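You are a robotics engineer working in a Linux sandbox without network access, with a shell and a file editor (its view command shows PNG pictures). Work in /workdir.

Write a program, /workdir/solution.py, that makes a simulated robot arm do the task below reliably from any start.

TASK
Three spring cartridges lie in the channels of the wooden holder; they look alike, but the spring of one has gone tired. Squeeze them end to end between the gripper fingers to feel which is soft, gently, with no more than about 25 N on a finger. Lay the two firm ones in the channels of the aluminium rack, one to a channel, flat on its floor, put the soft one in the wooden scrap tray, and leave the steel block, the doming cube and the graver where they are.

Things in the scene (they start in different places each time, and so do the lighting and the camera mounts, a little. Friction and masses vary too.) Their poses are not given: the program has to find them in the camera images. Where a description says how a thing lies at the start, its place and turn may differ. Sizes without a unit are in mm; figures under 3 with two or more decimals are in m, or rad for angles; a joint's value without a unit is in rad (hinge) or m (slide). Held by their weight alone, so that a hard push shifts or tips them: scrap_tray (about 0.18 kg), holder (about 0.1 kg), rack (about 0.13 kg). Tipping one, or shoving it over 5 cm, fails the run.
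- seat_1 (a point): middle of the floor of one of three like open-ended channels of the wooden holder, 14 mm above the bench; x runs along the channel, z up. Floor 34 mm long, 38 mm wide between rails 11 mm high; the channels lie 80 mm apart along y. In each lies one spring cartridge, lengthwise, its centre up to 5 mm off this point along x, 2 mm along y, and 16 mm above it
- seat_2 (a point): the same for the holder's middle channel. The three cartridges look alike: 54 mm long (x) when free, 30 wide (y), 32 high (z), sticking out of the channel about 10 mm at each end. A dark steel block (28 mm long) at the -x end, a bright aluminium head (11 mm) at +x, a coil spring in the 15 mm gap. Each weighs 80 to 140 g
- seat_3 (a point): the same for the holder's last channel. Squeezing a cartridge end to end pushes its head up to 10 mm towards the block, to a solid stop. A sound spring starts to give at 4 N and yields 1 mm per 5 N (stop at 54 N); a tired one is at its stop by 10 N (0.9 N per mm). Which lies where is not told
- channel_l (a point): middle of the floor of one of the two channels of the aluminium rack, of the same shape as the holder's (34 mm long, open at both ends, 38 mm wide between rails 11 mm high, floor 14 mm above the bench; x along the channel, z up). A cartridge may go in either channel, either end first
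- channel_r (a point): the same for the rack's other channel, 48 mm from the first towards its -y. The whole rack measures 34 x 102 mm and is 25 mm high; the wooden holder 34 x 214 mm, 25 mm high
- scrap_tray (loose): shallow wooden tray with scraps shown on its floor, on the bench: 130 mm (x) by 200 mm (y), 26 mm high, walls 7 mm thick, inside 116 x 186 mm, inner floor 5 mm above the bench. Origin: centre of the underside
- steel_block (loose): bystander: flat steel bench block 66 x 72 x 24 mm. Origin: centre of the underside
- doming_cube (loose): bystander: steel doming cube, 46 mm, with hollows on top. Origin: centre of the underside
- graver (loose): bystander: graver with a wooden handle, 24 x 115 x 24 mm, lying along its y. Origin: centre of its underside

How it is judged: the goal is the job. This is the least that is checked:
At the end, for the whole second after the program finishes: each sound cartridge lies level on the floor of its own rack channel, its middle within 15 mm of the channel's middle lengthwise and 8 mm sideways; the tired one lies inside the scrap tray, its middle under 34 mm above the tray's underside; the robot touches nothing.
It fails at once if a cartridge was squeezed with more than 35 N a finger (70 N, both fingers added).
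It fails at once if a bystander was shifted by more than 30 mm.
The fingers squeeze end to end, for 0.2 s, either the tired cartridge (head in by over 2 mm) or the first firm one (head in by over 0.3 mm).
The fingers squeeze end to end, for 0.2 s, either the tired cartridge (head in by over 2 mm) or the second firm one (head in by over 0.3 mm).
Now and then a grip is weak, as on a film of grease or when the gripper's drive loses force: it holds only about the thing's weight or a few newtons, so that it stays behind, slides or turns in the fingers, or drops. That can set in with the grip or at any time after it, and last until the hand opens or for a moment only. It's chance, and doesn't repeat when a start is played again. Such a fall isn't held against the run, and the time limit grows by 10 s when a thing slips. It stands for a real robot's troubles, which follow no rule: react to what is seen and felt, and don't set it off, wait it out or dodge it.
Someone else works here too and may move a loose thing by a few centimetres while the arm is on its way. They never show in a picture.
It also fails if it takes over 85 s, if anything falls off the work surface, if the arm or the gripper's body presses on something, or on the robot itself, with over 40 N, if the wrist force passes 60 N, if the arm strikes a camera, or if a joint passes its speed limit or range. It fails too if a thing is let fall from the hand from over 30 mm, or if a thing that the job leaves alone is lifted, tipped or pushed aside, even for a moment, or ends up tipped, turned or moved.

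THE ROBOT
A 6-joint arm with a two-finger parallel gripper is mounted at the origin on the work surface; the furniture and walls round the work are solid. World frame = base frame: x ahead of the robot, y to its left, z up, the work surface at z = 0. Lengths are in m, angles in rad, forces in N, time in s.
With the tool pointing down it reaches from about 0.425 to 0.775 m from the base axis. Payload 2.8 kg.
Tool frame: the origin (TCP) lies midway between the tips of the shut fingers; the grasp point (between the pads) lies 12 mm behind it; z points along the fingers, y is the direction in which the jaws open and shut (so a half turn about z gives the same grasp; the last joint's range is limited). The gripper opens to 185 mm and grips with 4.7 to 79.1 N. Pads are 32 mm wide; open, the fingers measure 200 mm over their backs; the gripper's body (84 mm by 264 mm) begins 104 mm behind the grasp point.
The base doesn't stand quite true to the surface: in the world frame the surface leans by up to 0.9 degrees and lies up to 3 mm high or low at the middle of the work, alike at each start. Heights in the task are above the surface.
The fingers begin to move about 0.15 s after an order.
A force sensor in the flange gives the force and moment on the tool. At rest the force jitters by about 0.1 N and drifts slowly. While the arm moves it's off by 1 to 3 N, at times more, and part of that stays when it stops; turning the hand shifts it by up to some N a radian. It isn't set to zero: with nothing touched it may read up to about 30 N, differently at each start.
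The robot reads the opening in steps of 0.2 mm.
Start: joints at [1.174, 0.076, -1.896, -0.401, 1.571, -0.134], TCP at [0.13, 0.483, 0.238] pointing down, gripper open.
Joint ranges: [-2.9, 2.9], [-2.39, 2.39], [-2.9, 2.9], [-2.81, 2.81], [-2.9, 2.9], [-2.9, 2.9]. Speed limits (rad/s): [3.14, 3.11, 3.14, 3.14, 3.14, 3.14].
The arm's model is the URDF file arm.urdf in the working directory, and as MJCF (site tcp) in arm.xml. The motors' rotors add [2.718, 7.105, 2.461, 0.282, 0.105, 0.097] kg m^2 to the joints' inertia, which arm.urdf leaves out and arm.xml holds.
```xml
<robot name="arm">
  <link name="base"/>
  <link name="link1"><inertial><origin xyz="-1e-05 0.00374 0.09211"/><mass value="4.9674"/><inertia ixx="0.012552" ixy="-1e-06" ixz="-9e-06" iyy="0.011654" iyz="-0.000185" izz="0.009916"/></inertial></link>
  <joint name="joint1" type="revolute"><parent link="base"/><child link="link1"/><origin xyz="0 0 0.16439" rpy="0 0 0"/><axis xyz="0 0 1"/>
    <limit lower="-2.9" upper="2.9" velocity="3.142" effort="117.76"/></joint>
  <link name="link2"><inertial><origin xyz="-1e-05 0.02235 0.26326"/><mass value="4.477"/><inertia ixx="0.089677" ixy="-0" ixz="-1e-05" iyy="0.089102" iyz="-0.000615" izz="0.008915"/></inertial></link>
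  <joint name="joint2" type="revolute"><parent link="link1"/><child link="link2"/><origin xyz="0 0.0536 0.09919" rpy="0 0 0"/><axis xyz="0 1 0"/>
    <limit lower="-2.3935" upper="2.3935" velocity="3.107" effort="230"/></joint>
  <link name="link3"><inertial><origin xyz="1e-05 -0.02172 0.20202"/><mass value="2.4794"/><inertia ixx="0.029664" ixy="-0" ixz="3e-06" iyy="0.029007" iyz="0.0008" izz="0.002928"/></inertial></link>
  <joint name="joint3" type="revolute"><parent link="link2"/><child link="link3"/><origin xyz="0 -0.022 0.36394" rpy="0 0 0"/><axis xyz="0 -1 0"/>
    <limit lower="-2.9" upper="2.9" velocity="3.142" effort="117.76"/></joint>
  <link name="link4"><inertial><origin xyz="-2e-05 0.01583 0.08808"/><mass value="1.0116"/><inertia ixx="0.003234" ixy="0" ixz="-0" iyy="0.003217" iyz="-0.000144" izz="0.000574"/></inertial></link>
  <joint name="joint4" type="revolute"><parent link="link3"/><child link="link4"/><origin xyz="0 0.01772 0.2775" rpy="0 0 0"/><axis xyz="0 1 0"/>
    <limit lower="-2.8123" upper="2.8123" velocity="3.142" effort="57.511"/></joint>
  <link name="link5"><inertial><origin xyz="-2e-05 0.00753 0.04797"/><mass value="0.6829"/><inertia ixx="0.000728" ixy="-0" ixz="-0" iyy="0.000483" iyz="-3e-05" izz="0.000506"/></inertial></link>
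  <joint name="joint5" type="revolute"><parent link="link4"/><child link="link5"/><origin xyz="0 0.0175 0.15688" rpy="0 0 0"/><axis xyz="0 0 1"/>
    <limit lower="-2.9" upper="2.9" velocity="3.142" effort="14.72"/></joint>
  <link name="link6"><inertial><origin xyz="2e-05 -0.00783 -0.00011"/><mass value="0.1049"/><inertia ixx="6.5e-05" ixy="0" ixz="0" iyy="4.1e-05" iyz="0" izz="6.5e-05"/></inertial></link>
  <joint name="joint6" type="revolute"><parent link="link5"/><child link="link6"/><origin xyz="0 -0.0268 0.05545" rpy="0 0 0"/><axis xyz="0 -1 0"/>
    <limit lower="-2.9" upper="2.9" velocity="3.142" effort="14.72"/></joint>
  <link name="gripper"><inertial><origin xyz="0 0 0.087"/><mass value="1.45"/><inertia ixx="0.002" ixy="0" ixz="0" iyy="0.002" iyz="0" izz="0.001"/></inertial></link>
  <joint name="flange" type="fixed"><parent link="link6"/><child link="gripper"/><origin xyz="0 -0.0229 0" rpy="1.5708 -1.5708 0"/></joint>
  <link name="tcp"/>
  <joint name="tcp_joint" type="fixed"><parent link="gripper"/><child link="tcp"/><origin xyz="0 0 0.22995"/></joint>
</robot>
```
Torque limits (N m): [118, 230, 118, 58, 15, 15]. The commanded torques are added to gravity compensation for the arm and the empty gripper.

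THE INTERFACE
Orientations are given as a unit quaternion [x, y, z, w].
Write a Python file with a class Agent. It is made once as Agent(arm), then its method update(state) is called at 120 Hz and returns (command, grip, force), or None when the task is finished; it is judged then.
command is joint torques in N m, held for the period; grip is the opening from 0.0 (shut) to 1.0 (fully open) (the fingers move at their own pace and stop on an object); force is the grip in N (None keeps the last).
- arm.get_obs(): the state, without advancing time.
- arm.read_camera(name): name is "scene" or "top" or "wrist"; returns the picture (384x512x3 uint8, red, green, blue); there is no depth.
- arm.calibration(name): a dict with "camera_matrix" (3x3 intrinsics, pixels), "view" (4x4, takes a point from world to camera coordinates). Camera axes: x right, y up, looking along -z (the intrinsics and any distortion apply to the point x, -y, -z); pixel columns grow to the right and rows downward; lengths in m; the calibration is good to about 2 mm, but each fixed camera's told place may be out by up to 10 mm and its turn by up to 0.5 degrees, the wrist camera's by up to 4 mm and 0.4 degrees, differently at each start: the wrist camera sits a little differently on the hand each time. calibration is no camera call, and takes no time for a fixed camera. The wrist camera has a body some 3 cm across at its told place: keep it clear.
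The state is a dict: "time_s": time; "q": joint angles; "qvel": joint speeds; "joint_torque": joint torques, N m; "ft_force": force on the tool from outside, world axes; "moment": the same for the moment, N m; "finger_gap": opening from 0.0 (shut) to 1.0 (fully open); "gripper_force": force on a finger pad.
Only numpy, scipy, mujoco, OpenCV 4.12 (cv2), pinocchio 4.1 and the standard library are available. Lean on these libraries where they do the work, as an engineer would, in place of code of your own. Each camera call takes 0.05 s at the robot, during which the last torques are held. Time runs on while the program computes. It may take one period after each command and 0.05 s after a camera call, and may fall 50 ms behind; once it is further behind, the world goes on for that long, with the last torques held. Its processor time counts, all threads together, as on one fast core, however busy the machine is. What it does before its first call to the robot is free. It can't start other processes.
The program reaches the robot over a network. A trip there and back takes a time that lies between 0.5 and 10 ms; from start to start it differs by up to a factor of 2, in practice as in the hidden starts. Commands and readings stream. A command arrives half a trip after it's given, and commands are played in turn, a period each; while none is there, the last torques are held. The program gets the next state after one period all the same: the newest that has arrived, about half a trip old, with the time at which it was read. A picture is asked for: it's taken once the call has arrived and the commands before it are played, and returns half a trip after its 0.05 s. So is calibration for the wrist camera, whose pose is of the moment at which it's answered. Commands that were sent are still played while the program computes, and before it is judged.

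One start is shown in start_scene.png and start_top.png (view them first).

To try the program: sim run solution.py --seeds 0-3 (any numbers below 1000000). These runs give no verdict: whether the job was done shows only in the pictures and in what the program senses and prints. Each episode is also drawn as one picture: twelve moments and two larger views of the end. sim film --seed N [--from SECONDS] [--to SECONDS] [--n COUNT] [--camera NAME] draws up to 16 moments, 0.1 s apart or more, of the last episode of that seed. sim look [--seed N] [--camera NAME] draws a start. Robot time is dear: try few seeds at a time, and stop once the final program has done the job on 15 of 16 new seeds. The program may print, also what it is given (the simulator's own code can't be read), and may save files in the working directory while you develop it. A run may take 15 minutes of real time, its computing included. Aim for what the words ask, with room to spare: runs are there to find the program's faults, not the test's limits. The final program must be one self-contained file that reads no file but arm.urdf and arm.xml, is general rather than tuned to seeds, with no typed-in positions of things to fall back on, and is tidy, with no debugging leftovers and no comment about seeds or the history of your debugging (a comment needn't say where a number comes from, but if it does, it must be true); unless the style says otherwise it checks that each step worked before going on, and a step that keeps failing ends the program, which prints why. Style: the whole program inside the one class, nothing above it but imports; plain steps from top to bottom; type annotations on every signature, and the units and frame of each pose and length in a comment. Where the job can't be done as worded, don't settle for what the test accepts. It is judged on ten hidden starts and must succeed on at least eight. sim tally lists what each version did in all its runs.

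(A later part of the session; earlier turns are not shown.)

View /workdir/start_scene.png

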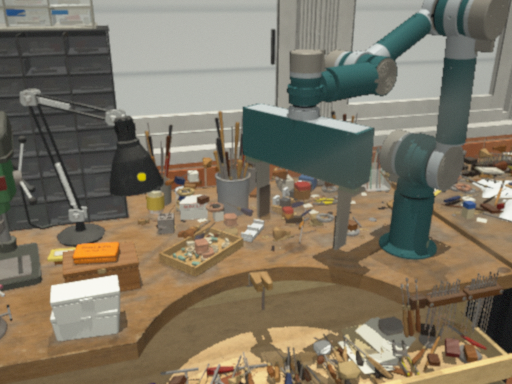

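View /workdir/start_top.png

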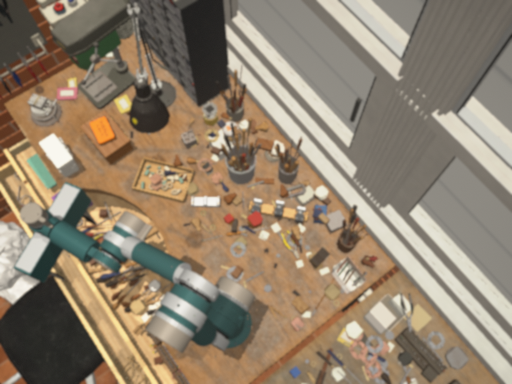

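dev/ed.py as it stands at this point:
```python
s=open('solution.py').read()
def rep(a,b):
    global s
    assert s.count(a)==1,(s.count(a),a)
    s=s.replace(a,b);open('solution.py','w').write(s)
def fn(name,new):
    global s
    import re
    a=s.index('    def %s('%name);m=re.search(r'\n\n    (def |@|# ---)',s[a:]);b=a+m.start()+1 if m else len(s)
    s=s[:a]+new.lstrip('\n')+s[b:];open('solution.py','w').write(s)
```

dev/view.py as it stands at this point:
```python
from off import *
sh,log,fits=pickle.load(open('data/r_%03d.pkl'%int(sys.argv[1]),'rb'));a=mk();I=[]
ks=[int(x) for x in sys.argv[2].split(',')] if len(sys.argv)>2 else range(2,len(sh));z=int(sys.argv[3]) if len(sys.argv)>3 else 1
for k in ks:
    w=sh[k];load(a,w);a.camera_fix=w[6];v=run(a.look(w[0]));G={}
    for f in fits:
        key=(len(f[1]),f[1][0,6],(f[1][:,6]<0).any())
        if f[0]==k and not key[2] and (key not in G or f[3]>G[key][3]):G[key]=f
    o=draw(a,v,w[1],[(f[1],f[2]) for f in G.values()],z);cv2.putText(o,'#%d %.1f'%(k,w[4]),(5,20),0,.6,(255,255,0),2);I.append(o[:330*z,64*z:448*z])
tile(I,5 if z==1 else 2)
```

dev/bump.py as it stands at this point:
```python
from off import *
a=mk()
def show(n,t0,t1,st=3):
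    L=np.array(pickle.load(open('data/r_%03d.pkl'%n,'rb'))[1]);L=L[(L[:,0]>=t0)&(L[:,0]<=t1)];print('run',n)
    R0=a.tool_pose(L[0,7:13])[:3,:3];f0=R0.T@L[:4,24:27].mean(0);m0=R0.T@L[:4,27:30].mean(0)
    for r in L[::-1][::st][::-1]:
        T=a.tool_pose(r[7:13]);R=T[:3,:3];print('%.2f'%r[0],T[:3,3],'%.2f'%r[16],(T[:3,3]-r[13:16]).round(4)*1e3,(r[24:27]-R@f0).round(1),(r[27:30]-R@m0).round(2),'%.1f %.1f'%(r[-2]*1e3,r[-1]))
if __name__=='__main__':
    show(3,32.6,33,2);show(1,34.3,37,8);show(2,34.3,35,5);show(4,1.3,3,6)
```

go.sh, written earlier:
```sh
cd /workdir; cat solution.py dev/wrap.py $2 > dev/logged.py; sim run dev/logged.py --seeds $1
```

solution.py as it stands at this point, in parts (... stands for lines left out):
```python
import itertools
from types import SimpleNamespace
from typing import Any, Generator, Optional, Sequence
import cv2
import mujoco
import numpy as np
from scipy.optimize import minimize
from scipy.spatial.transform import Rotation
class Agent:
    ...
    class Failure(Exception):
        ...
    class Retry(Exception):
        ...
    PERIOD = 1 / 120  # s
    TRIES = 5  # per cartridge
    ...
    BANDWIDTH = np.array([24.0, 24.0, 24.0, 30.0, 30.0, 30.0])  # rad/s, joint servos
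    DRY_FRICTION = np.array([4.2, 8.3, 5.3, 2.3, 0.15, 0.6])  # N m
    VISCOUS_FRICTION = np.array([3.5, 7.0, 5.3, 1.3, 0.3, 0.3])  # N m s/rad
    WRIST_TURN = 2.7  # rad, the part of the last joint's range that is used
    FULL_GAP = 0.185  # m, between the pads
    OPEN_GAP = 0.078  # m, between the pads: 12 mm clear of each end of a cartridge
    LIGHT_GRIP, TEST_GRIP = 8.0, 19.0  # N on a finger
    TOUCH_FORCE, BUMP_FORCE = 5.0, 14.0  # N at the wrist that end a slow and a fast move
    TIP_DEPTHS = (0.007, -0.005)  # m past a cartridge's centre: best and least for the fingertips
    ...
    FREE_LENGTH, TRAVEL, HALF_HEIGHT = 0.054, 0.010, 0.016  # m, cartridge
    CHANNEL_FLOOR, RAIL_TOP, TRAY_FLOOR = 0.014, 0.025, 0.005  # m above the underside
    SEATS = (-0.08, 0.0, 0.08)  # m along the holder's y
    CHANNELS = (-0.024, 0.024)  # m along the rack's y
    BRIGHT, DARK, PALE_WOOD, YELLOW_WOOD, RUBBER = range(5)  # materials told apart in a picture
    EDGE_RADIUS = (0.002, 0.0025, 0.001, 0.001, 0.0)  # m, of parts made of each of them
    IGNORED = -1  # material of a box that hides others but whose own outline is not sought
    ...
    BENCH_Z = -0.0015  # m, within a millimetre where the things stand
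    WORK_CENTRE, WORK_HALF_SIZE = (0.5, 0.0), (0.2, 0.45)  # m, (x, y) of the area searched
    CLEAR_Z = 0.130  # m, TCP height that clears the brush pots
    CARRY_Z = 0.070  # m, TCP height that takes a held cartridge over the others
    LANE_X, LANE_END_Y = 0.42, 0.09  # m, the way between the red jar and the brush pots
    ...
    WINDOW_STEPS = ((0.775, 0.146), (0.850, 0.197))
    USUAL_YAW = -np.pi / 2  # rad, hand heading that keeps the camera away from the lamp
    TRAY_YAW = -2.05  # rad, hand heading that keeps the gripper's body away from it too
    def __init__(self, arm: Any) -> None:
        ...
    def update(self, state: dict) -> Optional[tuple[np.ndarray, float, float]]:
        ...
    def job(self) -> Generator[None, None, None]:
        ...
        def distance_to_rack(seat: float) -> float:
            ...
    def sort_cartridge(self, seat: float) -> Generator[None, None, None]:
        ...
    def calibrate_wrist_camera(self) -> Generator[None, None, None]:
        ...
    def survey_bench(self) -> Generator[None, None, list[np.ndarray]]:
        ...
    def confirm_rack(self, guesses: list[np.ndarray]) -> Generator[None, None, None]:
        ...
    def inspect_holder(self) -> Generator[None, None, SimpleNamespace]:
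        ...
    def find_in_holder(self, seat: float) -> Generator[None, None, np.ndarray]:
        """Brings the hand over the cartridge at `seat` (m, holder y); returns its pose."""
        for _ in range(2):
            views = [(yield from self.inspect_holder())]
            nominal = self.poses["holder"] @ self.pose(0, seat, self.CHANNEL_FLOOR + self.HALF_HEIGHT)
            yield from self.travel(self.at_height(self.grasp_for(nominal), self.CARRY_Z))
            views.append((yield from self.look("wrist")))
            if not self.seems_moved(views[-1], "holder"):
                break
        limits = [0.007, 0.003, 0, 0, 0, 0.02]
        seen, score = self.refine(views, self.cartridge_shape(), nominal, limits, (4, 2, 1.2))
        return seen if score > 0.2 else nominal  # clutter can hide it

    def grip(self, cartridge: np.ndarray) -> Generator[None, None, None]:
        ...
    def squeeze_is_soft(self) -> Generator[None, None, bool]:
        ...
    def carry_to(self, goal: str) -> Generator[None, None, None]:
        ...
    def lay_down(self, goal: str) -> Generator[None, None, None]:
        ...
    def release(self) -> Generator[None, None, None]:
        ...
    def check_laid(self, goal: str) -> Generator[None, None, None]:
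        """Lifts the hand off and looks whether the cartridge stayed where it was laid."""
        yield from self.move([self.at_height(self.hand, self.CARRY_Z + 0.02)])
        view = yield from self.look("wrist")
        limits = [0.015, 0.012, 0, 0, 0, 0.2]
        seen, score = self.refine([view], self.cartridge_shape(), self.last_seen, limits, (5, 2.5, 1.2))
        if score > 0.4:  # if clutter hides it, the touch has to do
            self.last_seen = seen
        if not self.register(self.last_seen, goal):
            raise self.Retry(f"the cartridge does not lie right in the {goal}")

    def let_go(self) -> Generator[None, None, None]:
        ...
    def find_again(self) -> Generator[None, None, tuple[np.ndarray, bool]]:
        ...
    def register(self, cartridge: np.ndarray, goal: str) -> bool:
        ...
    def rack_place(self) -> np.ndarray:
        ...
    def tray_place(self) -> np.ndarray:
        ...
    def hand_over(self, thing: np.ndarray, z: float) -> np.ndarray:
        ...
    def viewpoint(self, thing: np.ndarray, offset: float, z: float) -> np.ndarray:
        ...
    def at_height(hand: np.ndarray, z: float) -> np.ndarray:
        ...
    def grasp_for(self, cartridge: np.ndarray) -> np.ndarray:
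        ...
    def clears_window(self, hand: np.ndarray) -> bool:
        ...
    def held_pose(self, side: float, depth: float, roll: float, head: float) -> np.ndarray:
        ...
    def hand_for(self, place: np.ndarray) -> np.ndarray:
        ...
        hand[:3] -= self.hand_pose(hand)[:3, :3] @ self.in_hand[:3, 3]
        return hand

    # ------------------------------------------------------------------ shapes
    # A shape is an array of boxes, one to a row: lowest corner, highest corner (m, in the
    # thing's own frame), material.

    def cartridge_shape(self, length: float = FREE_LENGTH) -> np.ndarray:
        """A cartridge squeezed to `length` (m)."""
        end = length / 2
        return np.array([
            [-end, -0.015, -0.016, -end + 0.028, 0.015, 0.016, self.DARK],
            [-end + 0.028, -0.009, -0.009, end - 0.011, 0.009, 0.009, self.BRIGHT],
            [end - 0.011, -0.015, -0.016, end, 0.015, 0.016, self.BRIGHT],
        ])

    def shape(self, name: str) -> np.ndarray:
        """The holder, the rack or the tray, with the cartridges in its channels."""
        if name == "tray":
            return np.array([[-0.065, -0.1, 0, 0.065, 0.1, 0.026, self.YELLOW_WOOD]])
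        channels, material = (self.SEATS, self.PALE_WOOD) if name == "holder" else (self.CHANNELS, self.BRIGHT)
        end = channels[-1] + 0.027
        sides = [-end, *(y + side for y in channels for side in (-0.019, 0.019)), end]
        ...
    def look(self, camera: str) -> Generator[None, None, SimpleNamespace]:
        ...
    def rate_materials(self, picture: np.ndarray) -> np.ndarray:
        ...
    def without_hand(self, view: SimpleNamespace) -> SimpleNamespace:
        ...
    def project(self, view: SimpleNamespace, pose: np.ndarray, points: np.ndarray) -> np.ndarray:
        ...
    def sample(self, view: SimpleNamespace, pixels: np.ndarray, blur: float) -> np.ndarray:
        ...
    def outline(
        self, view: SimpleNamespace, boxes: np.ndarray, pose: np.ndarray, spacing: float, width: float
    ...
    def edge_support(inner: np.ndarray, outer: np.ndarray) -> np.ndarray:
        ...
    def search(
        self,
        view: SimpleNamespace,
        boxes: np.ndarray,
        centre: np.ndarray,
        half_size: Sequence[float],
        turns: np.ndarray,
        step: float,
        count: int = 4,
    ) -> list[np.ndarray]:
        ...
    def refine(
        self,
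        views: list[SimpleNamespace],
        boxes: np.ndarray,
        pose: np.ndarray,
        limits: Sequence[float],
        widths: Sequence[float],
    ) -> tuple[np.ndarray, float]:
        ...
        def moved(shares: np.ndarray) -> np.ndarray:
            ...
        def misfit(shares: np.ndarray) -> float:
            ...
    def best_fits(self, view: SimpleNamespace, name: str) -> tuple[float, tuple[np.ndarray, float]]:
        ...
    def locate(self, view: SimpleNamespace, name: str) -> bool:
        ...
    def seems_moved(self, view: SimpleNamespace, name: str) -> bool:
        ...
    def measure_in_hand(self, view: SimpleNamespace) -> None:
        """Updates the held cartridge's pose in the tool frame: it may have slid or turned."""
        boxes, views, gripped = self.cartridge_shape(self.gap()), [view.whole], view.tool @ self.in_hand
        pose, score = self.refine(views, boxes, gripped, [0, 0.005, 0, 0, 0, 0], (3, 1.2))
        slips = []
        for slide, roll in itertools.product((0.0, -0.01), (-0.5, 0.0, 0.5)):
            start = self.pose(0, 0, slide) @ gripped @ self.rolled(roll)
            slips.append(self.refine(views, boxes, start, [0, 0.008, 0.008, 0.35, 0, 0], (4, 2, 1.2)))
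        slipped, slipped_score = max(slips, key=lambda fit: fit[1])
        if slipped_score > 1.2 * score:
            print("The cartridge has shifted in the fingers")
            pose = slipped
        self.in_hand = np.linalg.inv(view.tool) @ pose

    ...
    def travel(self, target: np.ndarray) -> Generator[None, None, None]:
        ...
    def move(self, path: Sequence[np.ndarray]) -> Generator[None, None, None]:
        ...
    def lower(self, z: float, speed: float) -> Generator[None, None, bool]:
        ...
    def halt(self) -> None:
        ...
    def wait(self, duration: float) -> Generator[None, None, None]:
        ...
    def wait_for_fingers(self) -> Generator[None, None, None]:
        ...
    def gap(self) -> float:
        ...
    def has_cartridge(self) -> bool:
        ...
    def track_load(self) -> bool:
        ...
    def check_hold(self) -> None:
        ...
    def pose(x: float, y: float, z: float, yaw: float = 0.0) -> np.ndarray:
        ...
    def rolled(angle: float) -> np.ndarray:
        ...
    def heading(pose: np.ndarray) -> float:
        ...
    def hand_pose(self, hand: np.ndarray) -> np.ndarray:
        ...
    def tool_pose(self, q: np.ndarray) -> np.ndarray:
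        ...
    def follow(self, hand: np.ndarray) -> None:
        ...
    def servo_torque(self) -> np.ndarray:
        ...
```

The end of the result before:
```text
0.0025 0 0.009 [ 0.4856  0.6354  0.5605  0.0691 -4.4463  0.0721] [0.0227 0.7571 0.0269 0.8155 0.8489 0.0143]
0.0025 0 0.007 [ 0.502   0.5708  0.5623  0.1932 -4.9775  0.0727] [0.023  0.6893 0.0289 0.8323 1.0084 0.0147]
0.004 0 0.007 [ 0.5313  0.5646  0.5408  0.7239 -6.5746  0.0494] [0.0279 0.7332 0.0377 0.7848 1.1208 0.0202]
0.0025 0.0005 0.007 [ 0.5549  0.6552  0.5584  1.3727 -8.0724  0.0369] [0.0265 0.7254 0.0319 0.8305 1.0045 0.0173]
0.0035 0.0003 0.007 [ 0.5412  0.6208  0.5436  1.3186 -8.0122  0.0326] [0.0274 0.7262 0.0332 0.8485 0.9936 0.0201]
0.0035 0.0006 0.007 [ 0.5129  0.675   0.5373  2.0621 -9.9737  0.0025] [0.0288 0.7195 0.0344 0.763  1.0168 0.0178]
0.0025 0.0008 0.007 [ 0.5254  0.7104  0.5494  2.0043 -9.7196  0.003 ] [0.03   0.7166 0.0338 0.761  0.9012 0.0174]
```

```bash
cd /workdir; cat > dev/e4.py <<'E'
from ed import *
fn('cartridge_shape','''
    def cartridge_shape(self, length: float = FREE_LENGTH) -> np.ndarray:
        """Block, spring and head of a cartridge squeezed to `length` (m)."""
        end, block_end, head_start = length / 2, 0.028 - length / 2, length / 2 - 0.011  # m along x
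        x, y, z = np.array([end, 0.015, self.HALF_HEIGHT]) - 0.0004  # m: it looks that much smaller
        return np.array([
            [-x, -y, -z, block_end, y, z, self.DARK],
            [block_end, -0.007, -0.007, head_start, 0.007, 0.007, self.BRIGHT],
            [head_start, -y, -z, x, y, z, self.BRIGHT],
        ])
''')
rep("if slipped_score > 1.2 * score:","if slipped_score > max(1.15 * score, 0.35):")
E
python dev/e4.py; bash dev/go.sh 1-4
```

```text
seed 1: ran (47.66 s, 2.67 s of it while the program computed)
  peaks (forces smoothed over 0.04 s; joint_speed as a share of its limit): {'wrist_N': 6.74, 'joint_speed': 0.39}
  printed:
    data/r_006.pkl
      5.1 #2 rack 0.03 (0.4824 0.1662 -0.0015 -0.036) 0.63
      6.6 #3 holder 0.06 (0.4720 -0.1354 -0.0015 0.005) 0.40
      8.0 #4 holder 0.29 (0.4718 -0.1353 -0.0015 0.004) 0.29
      8.0 cart (0.4710 -0.0550 0.0285 0.001) local (-0.0021 0.0803 0.0300 0.014) 0.67 z 0.0215 lean 0.00
    Squeezed to 51.0 mm by 18.9 N: firm
     14.4 #5 inhand [ 0.   0.  -7.2] [ 0.6  0.  -7.2] roll -0.00 0.57 0.59
     14.4 #5 rack 0.64 (0.4825 0.1656 -0.0015 -0.023) 0.64
     15.6 #6 rack 0.51 (0.4823 0.1660 -0.0015 -0.036) 0.51
     17.2 lower True z 0.0223 of 0.0133
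     18.4 register rack True (0.0006 0.0246 0.0300 0.001) 0.64
     20.1 #8 holder 0.38 (0.4724 -0.1374 -0.0015 -0.007) 0.38
     21.4 #9 holder 0.26 (0.4723 -0.1370 -0.0015 -0.005) 0.27
     21.4 cart (0.4682 -0.1367 0.0285 0.003) local (-0.0038 -0.0014 0.0300 0.016) 0.31 z 0.0335 lean 0.00
    Squeezed to 50.7 mm by 19.0 N: firm
     27.8 #10 inhand [0.  0.  4.7] [-0.2  0.   4.7] roll -0.00 0.60 0.63
     27.8 #10 rack 0.71 (0.4825 0.1658 -0.0015 -0.030) 0.71
     29.0 #11 rack 0.30 (0.4824 0.1663 -0.0015 -0.028) 0.30
     30.6 lower True z 0.0343 of 0.0252
     31.7 register rack True (0.0005 -0.0234 0.0300 -0.015) 0.59
     33.4 #13 holder 0.43 (0.4725 -0.1374 -0.0015 -0.006) 0.44
     34.9 #14 holder 0.18 (0.4721 -0.1369 -0.0015 0.008) 0.18
     34.9 cart (0.4726 -0.2183 0.0285 -0.033) local (0.0017 -0.0830 0.0300 -0.020) 0.27 z 0.0275 lean 0.14
    Squeezed to 45.2 mm by 18.5 N: tired
     42.4 #15 inhand [-0.   0.  -1.1] [-2.2  0.  -1.1] roll -0.00 0.33 0.37
     42.4 #15 tray 0.02 (0.4869 0.3623 -0.0015 0.133) 0.39
     43.2 #16 tray 0.40 (0.4869 0.3627 -0.0015 0.136) 0.40
     45.1 lower True z 0.0231 of 0.0104
     46.2 register tray True (0.0000 -0.0400 0.0210 -0.613) 0.31
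    Done: two firm cartridges in the rack, the tired one in the tray.
     46.2 max grip 19.2 fix [2.1633 3.6276 0.1908]
seed 2: ran (47.03 s, 2.75 s of it while the program computed)
  peaks (forces smoothed over 0.04 s; joint_speed as a share of its limit): {'wrist_N': 6.7, 'joint_speed': 0.36}; upsets: ['rack was moved 19 mm at 4.6 s']
  printed:
    data/r_008.pkl
      5.2 #2 rack 0.07 (0.5026 0.1310 -0.0015 3.015) 0.53
      6.7 #3 holder 0.07 (0.4565 -0.1358 -0.0015 -0.151) 0.48
      8.1 #4 holder 0.34 (0.4573 -0.1356 -0.0015 -0.143) 0.34
      8.1 cart (0.4684 -0.0564 0.0285 -0.129) local (-0.0004 0.0803 0.0300 0.017) 0.69 z 0.0215 lean 0.00
    Squeezed to 51.0 mm by 19.0 N: firm
     14.5 #5 inhand [ 0.   0.  -7.2] [ 0.2  0.  -7.2] roll 0.00 0.59 0.60
     14.5 #5 rack 0.51 (0.5026 0.1311 -0.0015 3.008) 0.51
     15.6 #6 rack 0.40 (0.5023 0.1310 -0.0015 3.028) 0.40
     17.3 lower True z 0.0226 of 0.0133
     18.4 register rack True (0.0000 -0.0249 0.0300 -3.115) 0.45
     20.1 #8 holder 0.45 (0.4570 -0.1364 -0.0015 -0.156) 0.45
     21.4 #9 holder 0.33 (0.4573 -0.1365 -0.0015 -0.154) 0.33
     21.4 cart (0.4617 -0.1362 0.0285 -0.127) local (0.0046 0.0004 0.0300 0.019) 0.39 z 0.0335 lean 0.00
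    Squeezed to 50.7 mm by 19.0 N: firm
     27.6 #10 inhand [0.  0.  4.7] [0.1 0.  4.7] roll 0.00 0.60 0.64
     27.6 #10 rack 0.48 (0.5026 0.1309 -0.0015 3.014) 0.48
     28.9 #11 rack 0.11 (0.5239 0.0698 -0.0015 3.110) 0.14
     30.5 lower True z 0.0346 of 0.0252
     31.6 register rack True (0.0000 0.0240 0.0300 3.142) 0.15
     33.2 #13 holder 0.54 (0.4567 -0.1363 -0.0015 -0.156) 0.54
     34.7 #14 holder 0.30 (0.4577 -0.1362 -0.0015 -0.167) 0.30
     34.7 cart (0.4437 -0.2152 0.0285 -0.160) local (-0.0018 -0.0804 0.0300 -0.014) 0.48 z 0.0335 lean 0.00
    Squeezed to 43.5 mm by 19.0 N: tired
     41.6 #15 inhand [-0.   0.   4.7] [ 0.1 -0.   4.7] roll -0.00 0.48 0.49
     41.6 #15 tray 0.07 (0.4984 0.3207 -0.0015 3.021) 0.37
     42.4 #16 tray 0.31 (0.4988 0.3208 -0.0015 3.017) 0.31
     44.4 lower True z 0.0260 of 0.0162
     45.6 register tray True (-0.0002 0.0381 0.0210 2.802) 0.61
    Done: two firm cartridges in the rack, the tired one in the tray.
     45.6 max grip 19.2 fix [ 3.3543  0.0337 -1.0936]
seed 3: ran (48.43 s, 3.17 s of it while the program computed)
  peaks (forces smoothed over 0.04 s; joint_speed as a share of its limit): {'wrist_N': 7.64, 'joint_speed': 0.4}; upsets: ['rack was moved 25 mm at 3.2 s']
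  printed:
    data/r_005.pkl
      5.3 #2 rack 0.03 (0.4223 0.1730 -0.0015 3.044) 0.75
      6.8 #3 holder 0.22 (0.4353 -0.1454 -0.0015 -0.048) 0.45
      8.5 #4 holder 0.38 (0.4376 -0.1464 -0.0015 -0.012) 0.38
      8.5 cart (0.4385 -0.0664 0.0285 0.001) local (-0.0011 0.0791 0.0300 0.020) 0.68 z 0.0215 lean 0.00
    Squeezed to 51.0 mm by 19.0 N: firm
     14.9 #5 inhand [ 0.   0.  -7.2] [ 0.6 -0.  -7.2] roll -0.00 0.52 0.54
     14.9 #5 rack 0.74 (0.4221 0.1727 -0.0015 3.044) 0.74
     16.0 #6 rack 0.60 (0.4223 0.1729 -0.0015 3.034) 0.60
     17.7 lower True z 0.0221 of 0.0133
     18.8 register rack True (-0.0004 -0.0246 0.0300 3.131) 0.58
     20.6 #8 holder 0.38 (0.4356 -0.1453 -0.0015 -0.052) 0.44
     22.0 #9 holder 0.33 (0.4356 -0.1452 -0.0015 -0.054) 0.37
     22.0 cart (0.4353 -0.1460 0.0285 -0.038) local (-0.0027 -0.0005 0.0300 -0.018) 0.53 z 0.0215 lean 0.00
    Squeezed to 51.0 mm by 19.0 N: firm
     28.6 #10 inhand [ 0.   0.  -7.2] [ 0.7 -0.  -7.2] roll 0.00 0.52 0.54
     28.6 #10 rack 0.71 (0.4220 0.1728 -0.0015 3.041) 0.71
     29.8 #11 rack 0.36 (0.4222 0.1732 -0.0015 3.043) 0.36
     31.5 lower True z 0.0221 of 0.0133
     32.6 register rack True (-0.0004 0.0233 0.0300 3.128) 0.57
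     34.4 #13 holder 0.45 (0.4380 -0.1441 -0.0015 -0.020) 0.45
     35.9 #14 holder 0.16 (0.4357 -0.1981 -0.0015 -0.048) 0.20
     35.9 cart (0.4310 -0.2247 0.0285 -0.034) local (-0.0055 -0.0793 0.0300 -0.015) 0.54 z 0.0335 lean 0.00
    Squeezed to 43.5 mm by 19.0 N: tired
     43.1 #15 inhand [0.  0.  4.7] [0.4 0.  4.7] roll 0.00 0.53 0.56
     43.1 #15 tray 0.17 (0.4980 0.3547 -0.0015 0.025) 0.30
     43.9 #16 tray 0.35 (0.4981 0.3544 -0.0015 0.024) 0.35
     45.8 lower True z 0.0263 of 0.0162
     47.0 register tray True (0.0010 -0.0387 0.0210 -0.507) 0.43
    Done: two firm cartridges in the rack, the tired one in the tray.
     47.0 max grip 19.4 fix [0.3021 1.0511 1.3495]
seed 4: ran (47.66 s, 2.93 s of it while the program computed)
  peaks (forces smoothed over 0.04 s; joint_speed as a share of its limit): {'wrist_N': 7.1, 'joint_speed': 0.37}
  printed:
    data/r_007.pkl
      5.4 #2 rack 0.19 (0.4585 0.1359 -0.0015 3.043) 0.75
      7.0 #3 holder 0.17 (0.4511 -0.1376 -0.0015 -0.022) 0.49
      8.4 #4 holder 0.31 (0.4507 -0.1376 -0.0015 -0.025) 0.31
      8.4 cart (0.4524 -0.0579 0.0285 -0.053) local (-0.0016 0.0797 0.0300 -0.020) 0.70 z 0.0215 lean 0.00
    Squeezed to 51.0 mm by 19.0 N: firm
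     14.8 #5 inhand [ 0.   0.  -7.2] [ 0.7  0.  -7.2] roll 0.00 0.55 0.58
     14.8 #5 rack 0.71 (0.4585 0.1357 -0.0015 3.047) 0.71
     15.8 #6 rack 0.49 (0.4584 0.1359 -0.0015 3.039) 0.50
     17.5 lower True z 0.0223 of 0.0133
     18.6 register rack True (-0.0006 -0.0247 0.0300 3.125) 0.62
     20.4 #8 holder 0.44 (0.4514 -0.1376 -0.0015 -0.026) 0.44
     21.6 #9 holder 0.36 (0.4513 -0.1376 -0.0015 -0.028) 0.36
     21.6 cart (0.4551 -0.1375 0.0285 -0.053) local (0.0037 0.0002 0.0300 -0.020) 0.43 z 0.0215 lean 0.00
    Squeezed to 51.0 mm by 19.0 N: firm
     28.2 #10 inhand [ 0.   0.  -7.2] [ 1.  -0.  -7.2] roll -0.00 0.56 0.59
     28.2 #10 rack 0.70 (0.4584 0.1359 -0.0015 3.048) 0.70
     29.4 #11 rack 0.28 (0.4585 0.1366 -0.0015 3.046) 0.28
     31.1 lower True z 0.0222 of 0.0133
     32.2 register rack True (-0.0007 0.0231 0.0300 3.128) 0.57
     33.9 #13 holder 0.53 (0.4514 -0.1376 -0.0015 -0.026) 0.53
     35.4 #14 holder 0.24 (0.4510 -0.1374 -0.0015 -0.021) 0.24
     35.4 cart (0.4496 -0.2173 0.0285 -0.014) local (0.0008 -0.0797 0.0300 0.019) 0.47 z 0.0335 lean 0.00
    Squeezed to 43.5 mm by 19.0 N: tired
     42.3 #15 inhand [0.  0.  4.7] [ 0.2 -0.   4.7] roll -0.00 0.51 0.55
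     42.3 #15 tray 0.02 (0.4717 0.3190 -0.0015 3.014) 0.19
     43.0 #16 tray 0.24 (0.4715 0.3194 -0.0015 3.017) 0.24
     45.0 lower True z 0.0256 of 0.0162
     46.2 register tray True (-0.0007 0.0384 0.0210 2.797) 0.58
    Done: two firm cartridges in the rack, the tired one in the tray.
     46.2 max grip 19.4 fix [-0.3857  0.8304 -3.4798]
seed 1 drawn, picture: /workdir/pics/film_13_1.png
seed 2 drawn, picture: /workdir/pics/film_13_2.png
seed 3 drawn, picture: /workdir/pics/film_13_3.png
seed 4 drawn, picture: /workdir/pics/film_13_4.png
4 run
```

```bash
cd /workdir; python dev/view.py 6 12,13,14,15,16,17 2; cp pics/z.png pics/z2.png; python dev/view.py 8 10,11,12,17 2;  python -c "
import sys;sys.path.insert(0,'dev')
from bump import *
show(6,36,40,12)"
```

View /workdir/pics/z2.png

View /workdir/pics/z.png

```text
run 6
36.00 [ 0.4727 -0.2184  0.0537] -1.60 [-0.1 -0.   0. ] [-0.  0. -0.] [0.39 0.01 0.01] 78.0 0.0
36.10 [ 0.4727 -0.2184  0.0503] -1.60 [-0.1 -0.   0.1] [0.  0.1 0.1] [ 0.03 -0.   -0.01] 78.0 0.0
36.20 [ 0.4727 -0.2184  0.0467] -1.60 [-0. -0.  0.] [ 0.  -0.1  0.2] [-0.13  0.01 -0.02] 78.0 0.0
36.30 [ 0.4727 -0.2184  0.0432] -1.60 [-0.  -0.1  0. ] [0.  0.2 0.3] [0.01 0.02 0.  ] 78.0 0.0
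36.40 [ 0.4728 -0.2184  0.0398] -1.60 [ 0.  -0.1  0.1] [ 0.   0.7 -0.5] [ 0.39  0.   -0.01] 78.0 0.0
36.50 [ 0.4728 -0.2184  0.0362] -1.60 [ 0.  -0.1  0. ] [0.  0.8 0.3] [-0.12 -0.   -0.01] 78.0 0.0
36.60 [ 0.4728 -0.2184  0.0327] -1.60 [ 0.  -0.1  0. ] [ 0.   0.  -0.1] [ 0.19 -0.01 -0.01] 78.0 0.0
36.70 [ 0.4728 -0.2185  0.0293] -1.60 [ 0.1 -0.1  0.1] [ 0.   0.4 -0.3] [ 0.86 -0.01 -0.  ] 78.0 0.0
36.80 [ 0.4727 -0.2184  0.0264] -1.60 [-0.1 -0.  -1. ] [ 0.  -3.   1.6] [-4.54  0.17  0.37] 78.0 0.0
36.90 [ 0.4732 -0.2187  0.0275] -1.60 [ 0.4 -0.3  0. ] [ 0.   0.5 -0.3] [ 0.42 -0.01 -0.05] 78.0 0.0
37.00 [ 0.4733 -0.2187  0.0278] -1.60 [ 0.5 -0.4  0.4] [ 0.   0.4 -0.4] [ 0.18 -0.02 -0.01] 75.2 0.0
37.10 [ 0.4734 -0.2188  0.028 ] -1.60 [ 0.6 -0.4  0.5] [ 0.   0.6 -0. ] [0.25 0.01 0.01] 69.6 0.0
37.20 [ 0.4734 -0.2188  0.0281] -1.60 [ 0.6 -0.5  0.6] [ 0.   0.8 -0.1] [-0.17  0.01  0.01] 63.6 0.0
37.30 [ 0.4734 -0.2188  0.0281] -1.60 [ 0.7 -0.5  0.7] [ 0.   0.3 -0.2] [-0.1  -0.01 -0.04] 57.5 0.1
37.40 [ 0.4735 -0.2188  0.0282] -1.60 [ 0.7 -0.5  0.8] [0.  1.5 0.1] [ 2.03 -0.   -0.31] 51.8 5.3
37.50 [ 0.4735 -0.2189  0.0284] -1.60 [ 0.8 -0.5  0.9] [0.  1.2 0.2] [ 2.31  0.01 -0.31] 48.6 7.8
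37.60 [ 0.4735 -0.2189  0.0284] -1.60 [ 0.8 -0.5  0.9] [0.  1.4 0. ] [ 2.24 -0.   -0.29] 48.6 7.8
37.70 [ 0.4735 -0.2189  0.0284] -1.60 [ 0.8 -0.5  0.9] [ 0.   1.1 -0. ] [ 2.37  0.02 -0.28] 48.6 7.8
37.80 [ 0.4732 -0.2187  0.0284] -1.60 [ 0.5 -0.3  0.5] [ 0.   1.4 -0.8] [ 3.06 -0.25 -0.4 ] 48.8 7.7
37.90 [ 0.4719 -0.2178  0.0303] -1.60 [-0.9  0.6 -0.4] [0.  0.3 0.4] [-1.09  0.01  0.02] 48.2 7.8
38.00 [ 0.472  -0.2178  0.032 ] -1.60 [-0.8  0.5 -0.3] [0.  1.  0.3] [-1.21 -0.02 -0.04] 48.0 7.8
38.10 [ 0.472  -0.2178  0.0319] -1.60 [-0.8  0.5 -0.3] [0.  0.7 0.2] [-1.18 -0.02  0.02] 45.7 11.1
38.20 [ 0.472  -0.2178  0.0319] -1.60 [-0.8  0.5 -0.3] [0.  0.9 0.3] [-1.34 -0.    0.02] 45.3 16.7
38.30 [ 0.472  -0.2178  0.0319] -1.60 [-0.8  0.5 -0.3] [0.  0.5 0.4] [-1.32 -0.    0.01] 45.2 18.5
38.40 [ 0.4718 -0.2177  0.0316] -1.60 [-0.9  0.6 -0.6] [0.  0.6 0.1] [-1.49  0.    0.01] 45.2 18.5
38.50 [ 0.4718 -0.2177  0.0315] -1.60 [-1.   0.7 -0.8] [ 0.   0.7 -0. ] [-1.3  -0.    0.01] 45.2 18.5
38.60 [ 0.4717 -0.2177  0.0313] -1.60 [-1.   0.7 -0.9] [0.  0.7 0.4] [-1.18  0.   -0.  ] 45.2 18.5
38.70 [ 0.4717 -0.2176  0.0313] -1.60 [-1.   0.7 -0.9] [0.  0.6 0.2] [-1.14 -0.01  0.01] 45.2 18.5
38.80 [ 0.4717 -0.2177  0.0313] -1.60 [-1.   0.7 -1. ] [0.  1.  0.1] [-1.12  0.01  0.  ] 45.2 18.5
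38.90 [ 0.4732 -0.2187  0.0351] -1.60 [ 0.5 -0.4 -0.4] [ 0.   0.2 -0.1] [-3.09 -0.03 -0.04] 45.2 18.5
39.00 [ 0.4737 -0.219   0.045 ] -1.60 [ 1.  -0.7  0.5] [ 0.  -0.4  0.8] [-1.85  0.    0.02] 45.2 18.5
39.10 [ 0.4734 -0.2188  0.0572] -1.60 [ 0.6 -0.4  0.6] [0.  0.4 1.4] [-0.64  0.02  0.04] 45.2 18.5
39.20 [ 0.473  -0.2185  0.0666] -1.60 [ 0.5 -0.2  0.5] [-0.7  0.2  0.3] [-0.36 -0.03 -0.04] 45.2 18.5
39.30 [ 0.4696 -0.2165  0.0701] -1.60 [1.9 1.9 0.3] [-1.6  0.9  0.5] [-0.35 -0.01 -0.17] 45.2 18.5
39.40 [ 0.4581 -0.2164  0.07  ] -1.59 [ 1.5  1.9 -0. ] [-1.4 -0.5  1.7] [-1.54  0.01 -0.26] 45.2 18.5
39.50 [ 0.4425 -0.2174  0.0702] -1.58 [0.6 0.9 0.2] [-1.5  0.8  0.6] [-0.74  0.06 -0.44] 45.2 18.5
39.60 [ 0.4289 -0.2179  0.0701] -1.58 [0.2 0.4 0.1] [-1.5  0.7 -0.2] [-0.78  0.08 -0.63] 45.2 18.5
39.70 [ 0.4214 -0.2163  0.0701] -1.57 [ 0.  -0.3  0.1] [ 0.1  0.3 -0.5] [-0.53 -0.   -0.74] 45.2 18.5
39.80 [ 0.4198 -0.2069  0.0696] -1.57 [-0.2  0.1 -0.4] [ 0.   0.8 -0.2] [ 0.14  0.01 -0.85] 45.2 18.5
39.90 [ 0.4199 -0.1888  0.0698] -1.57 [-0.1  0.1 -0.2] [ 0.1  0.5 -2.9] [-0.77 -0.05 -0.87] 45.2 18.5
40.00 [ 0.4199 -0.1616  0.0699] -1.57 [-0.1  0.2 -0.1] [ 0.2  0.6 -2.6] [-2.27  0.   -0.86] 45.2 18.5
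```

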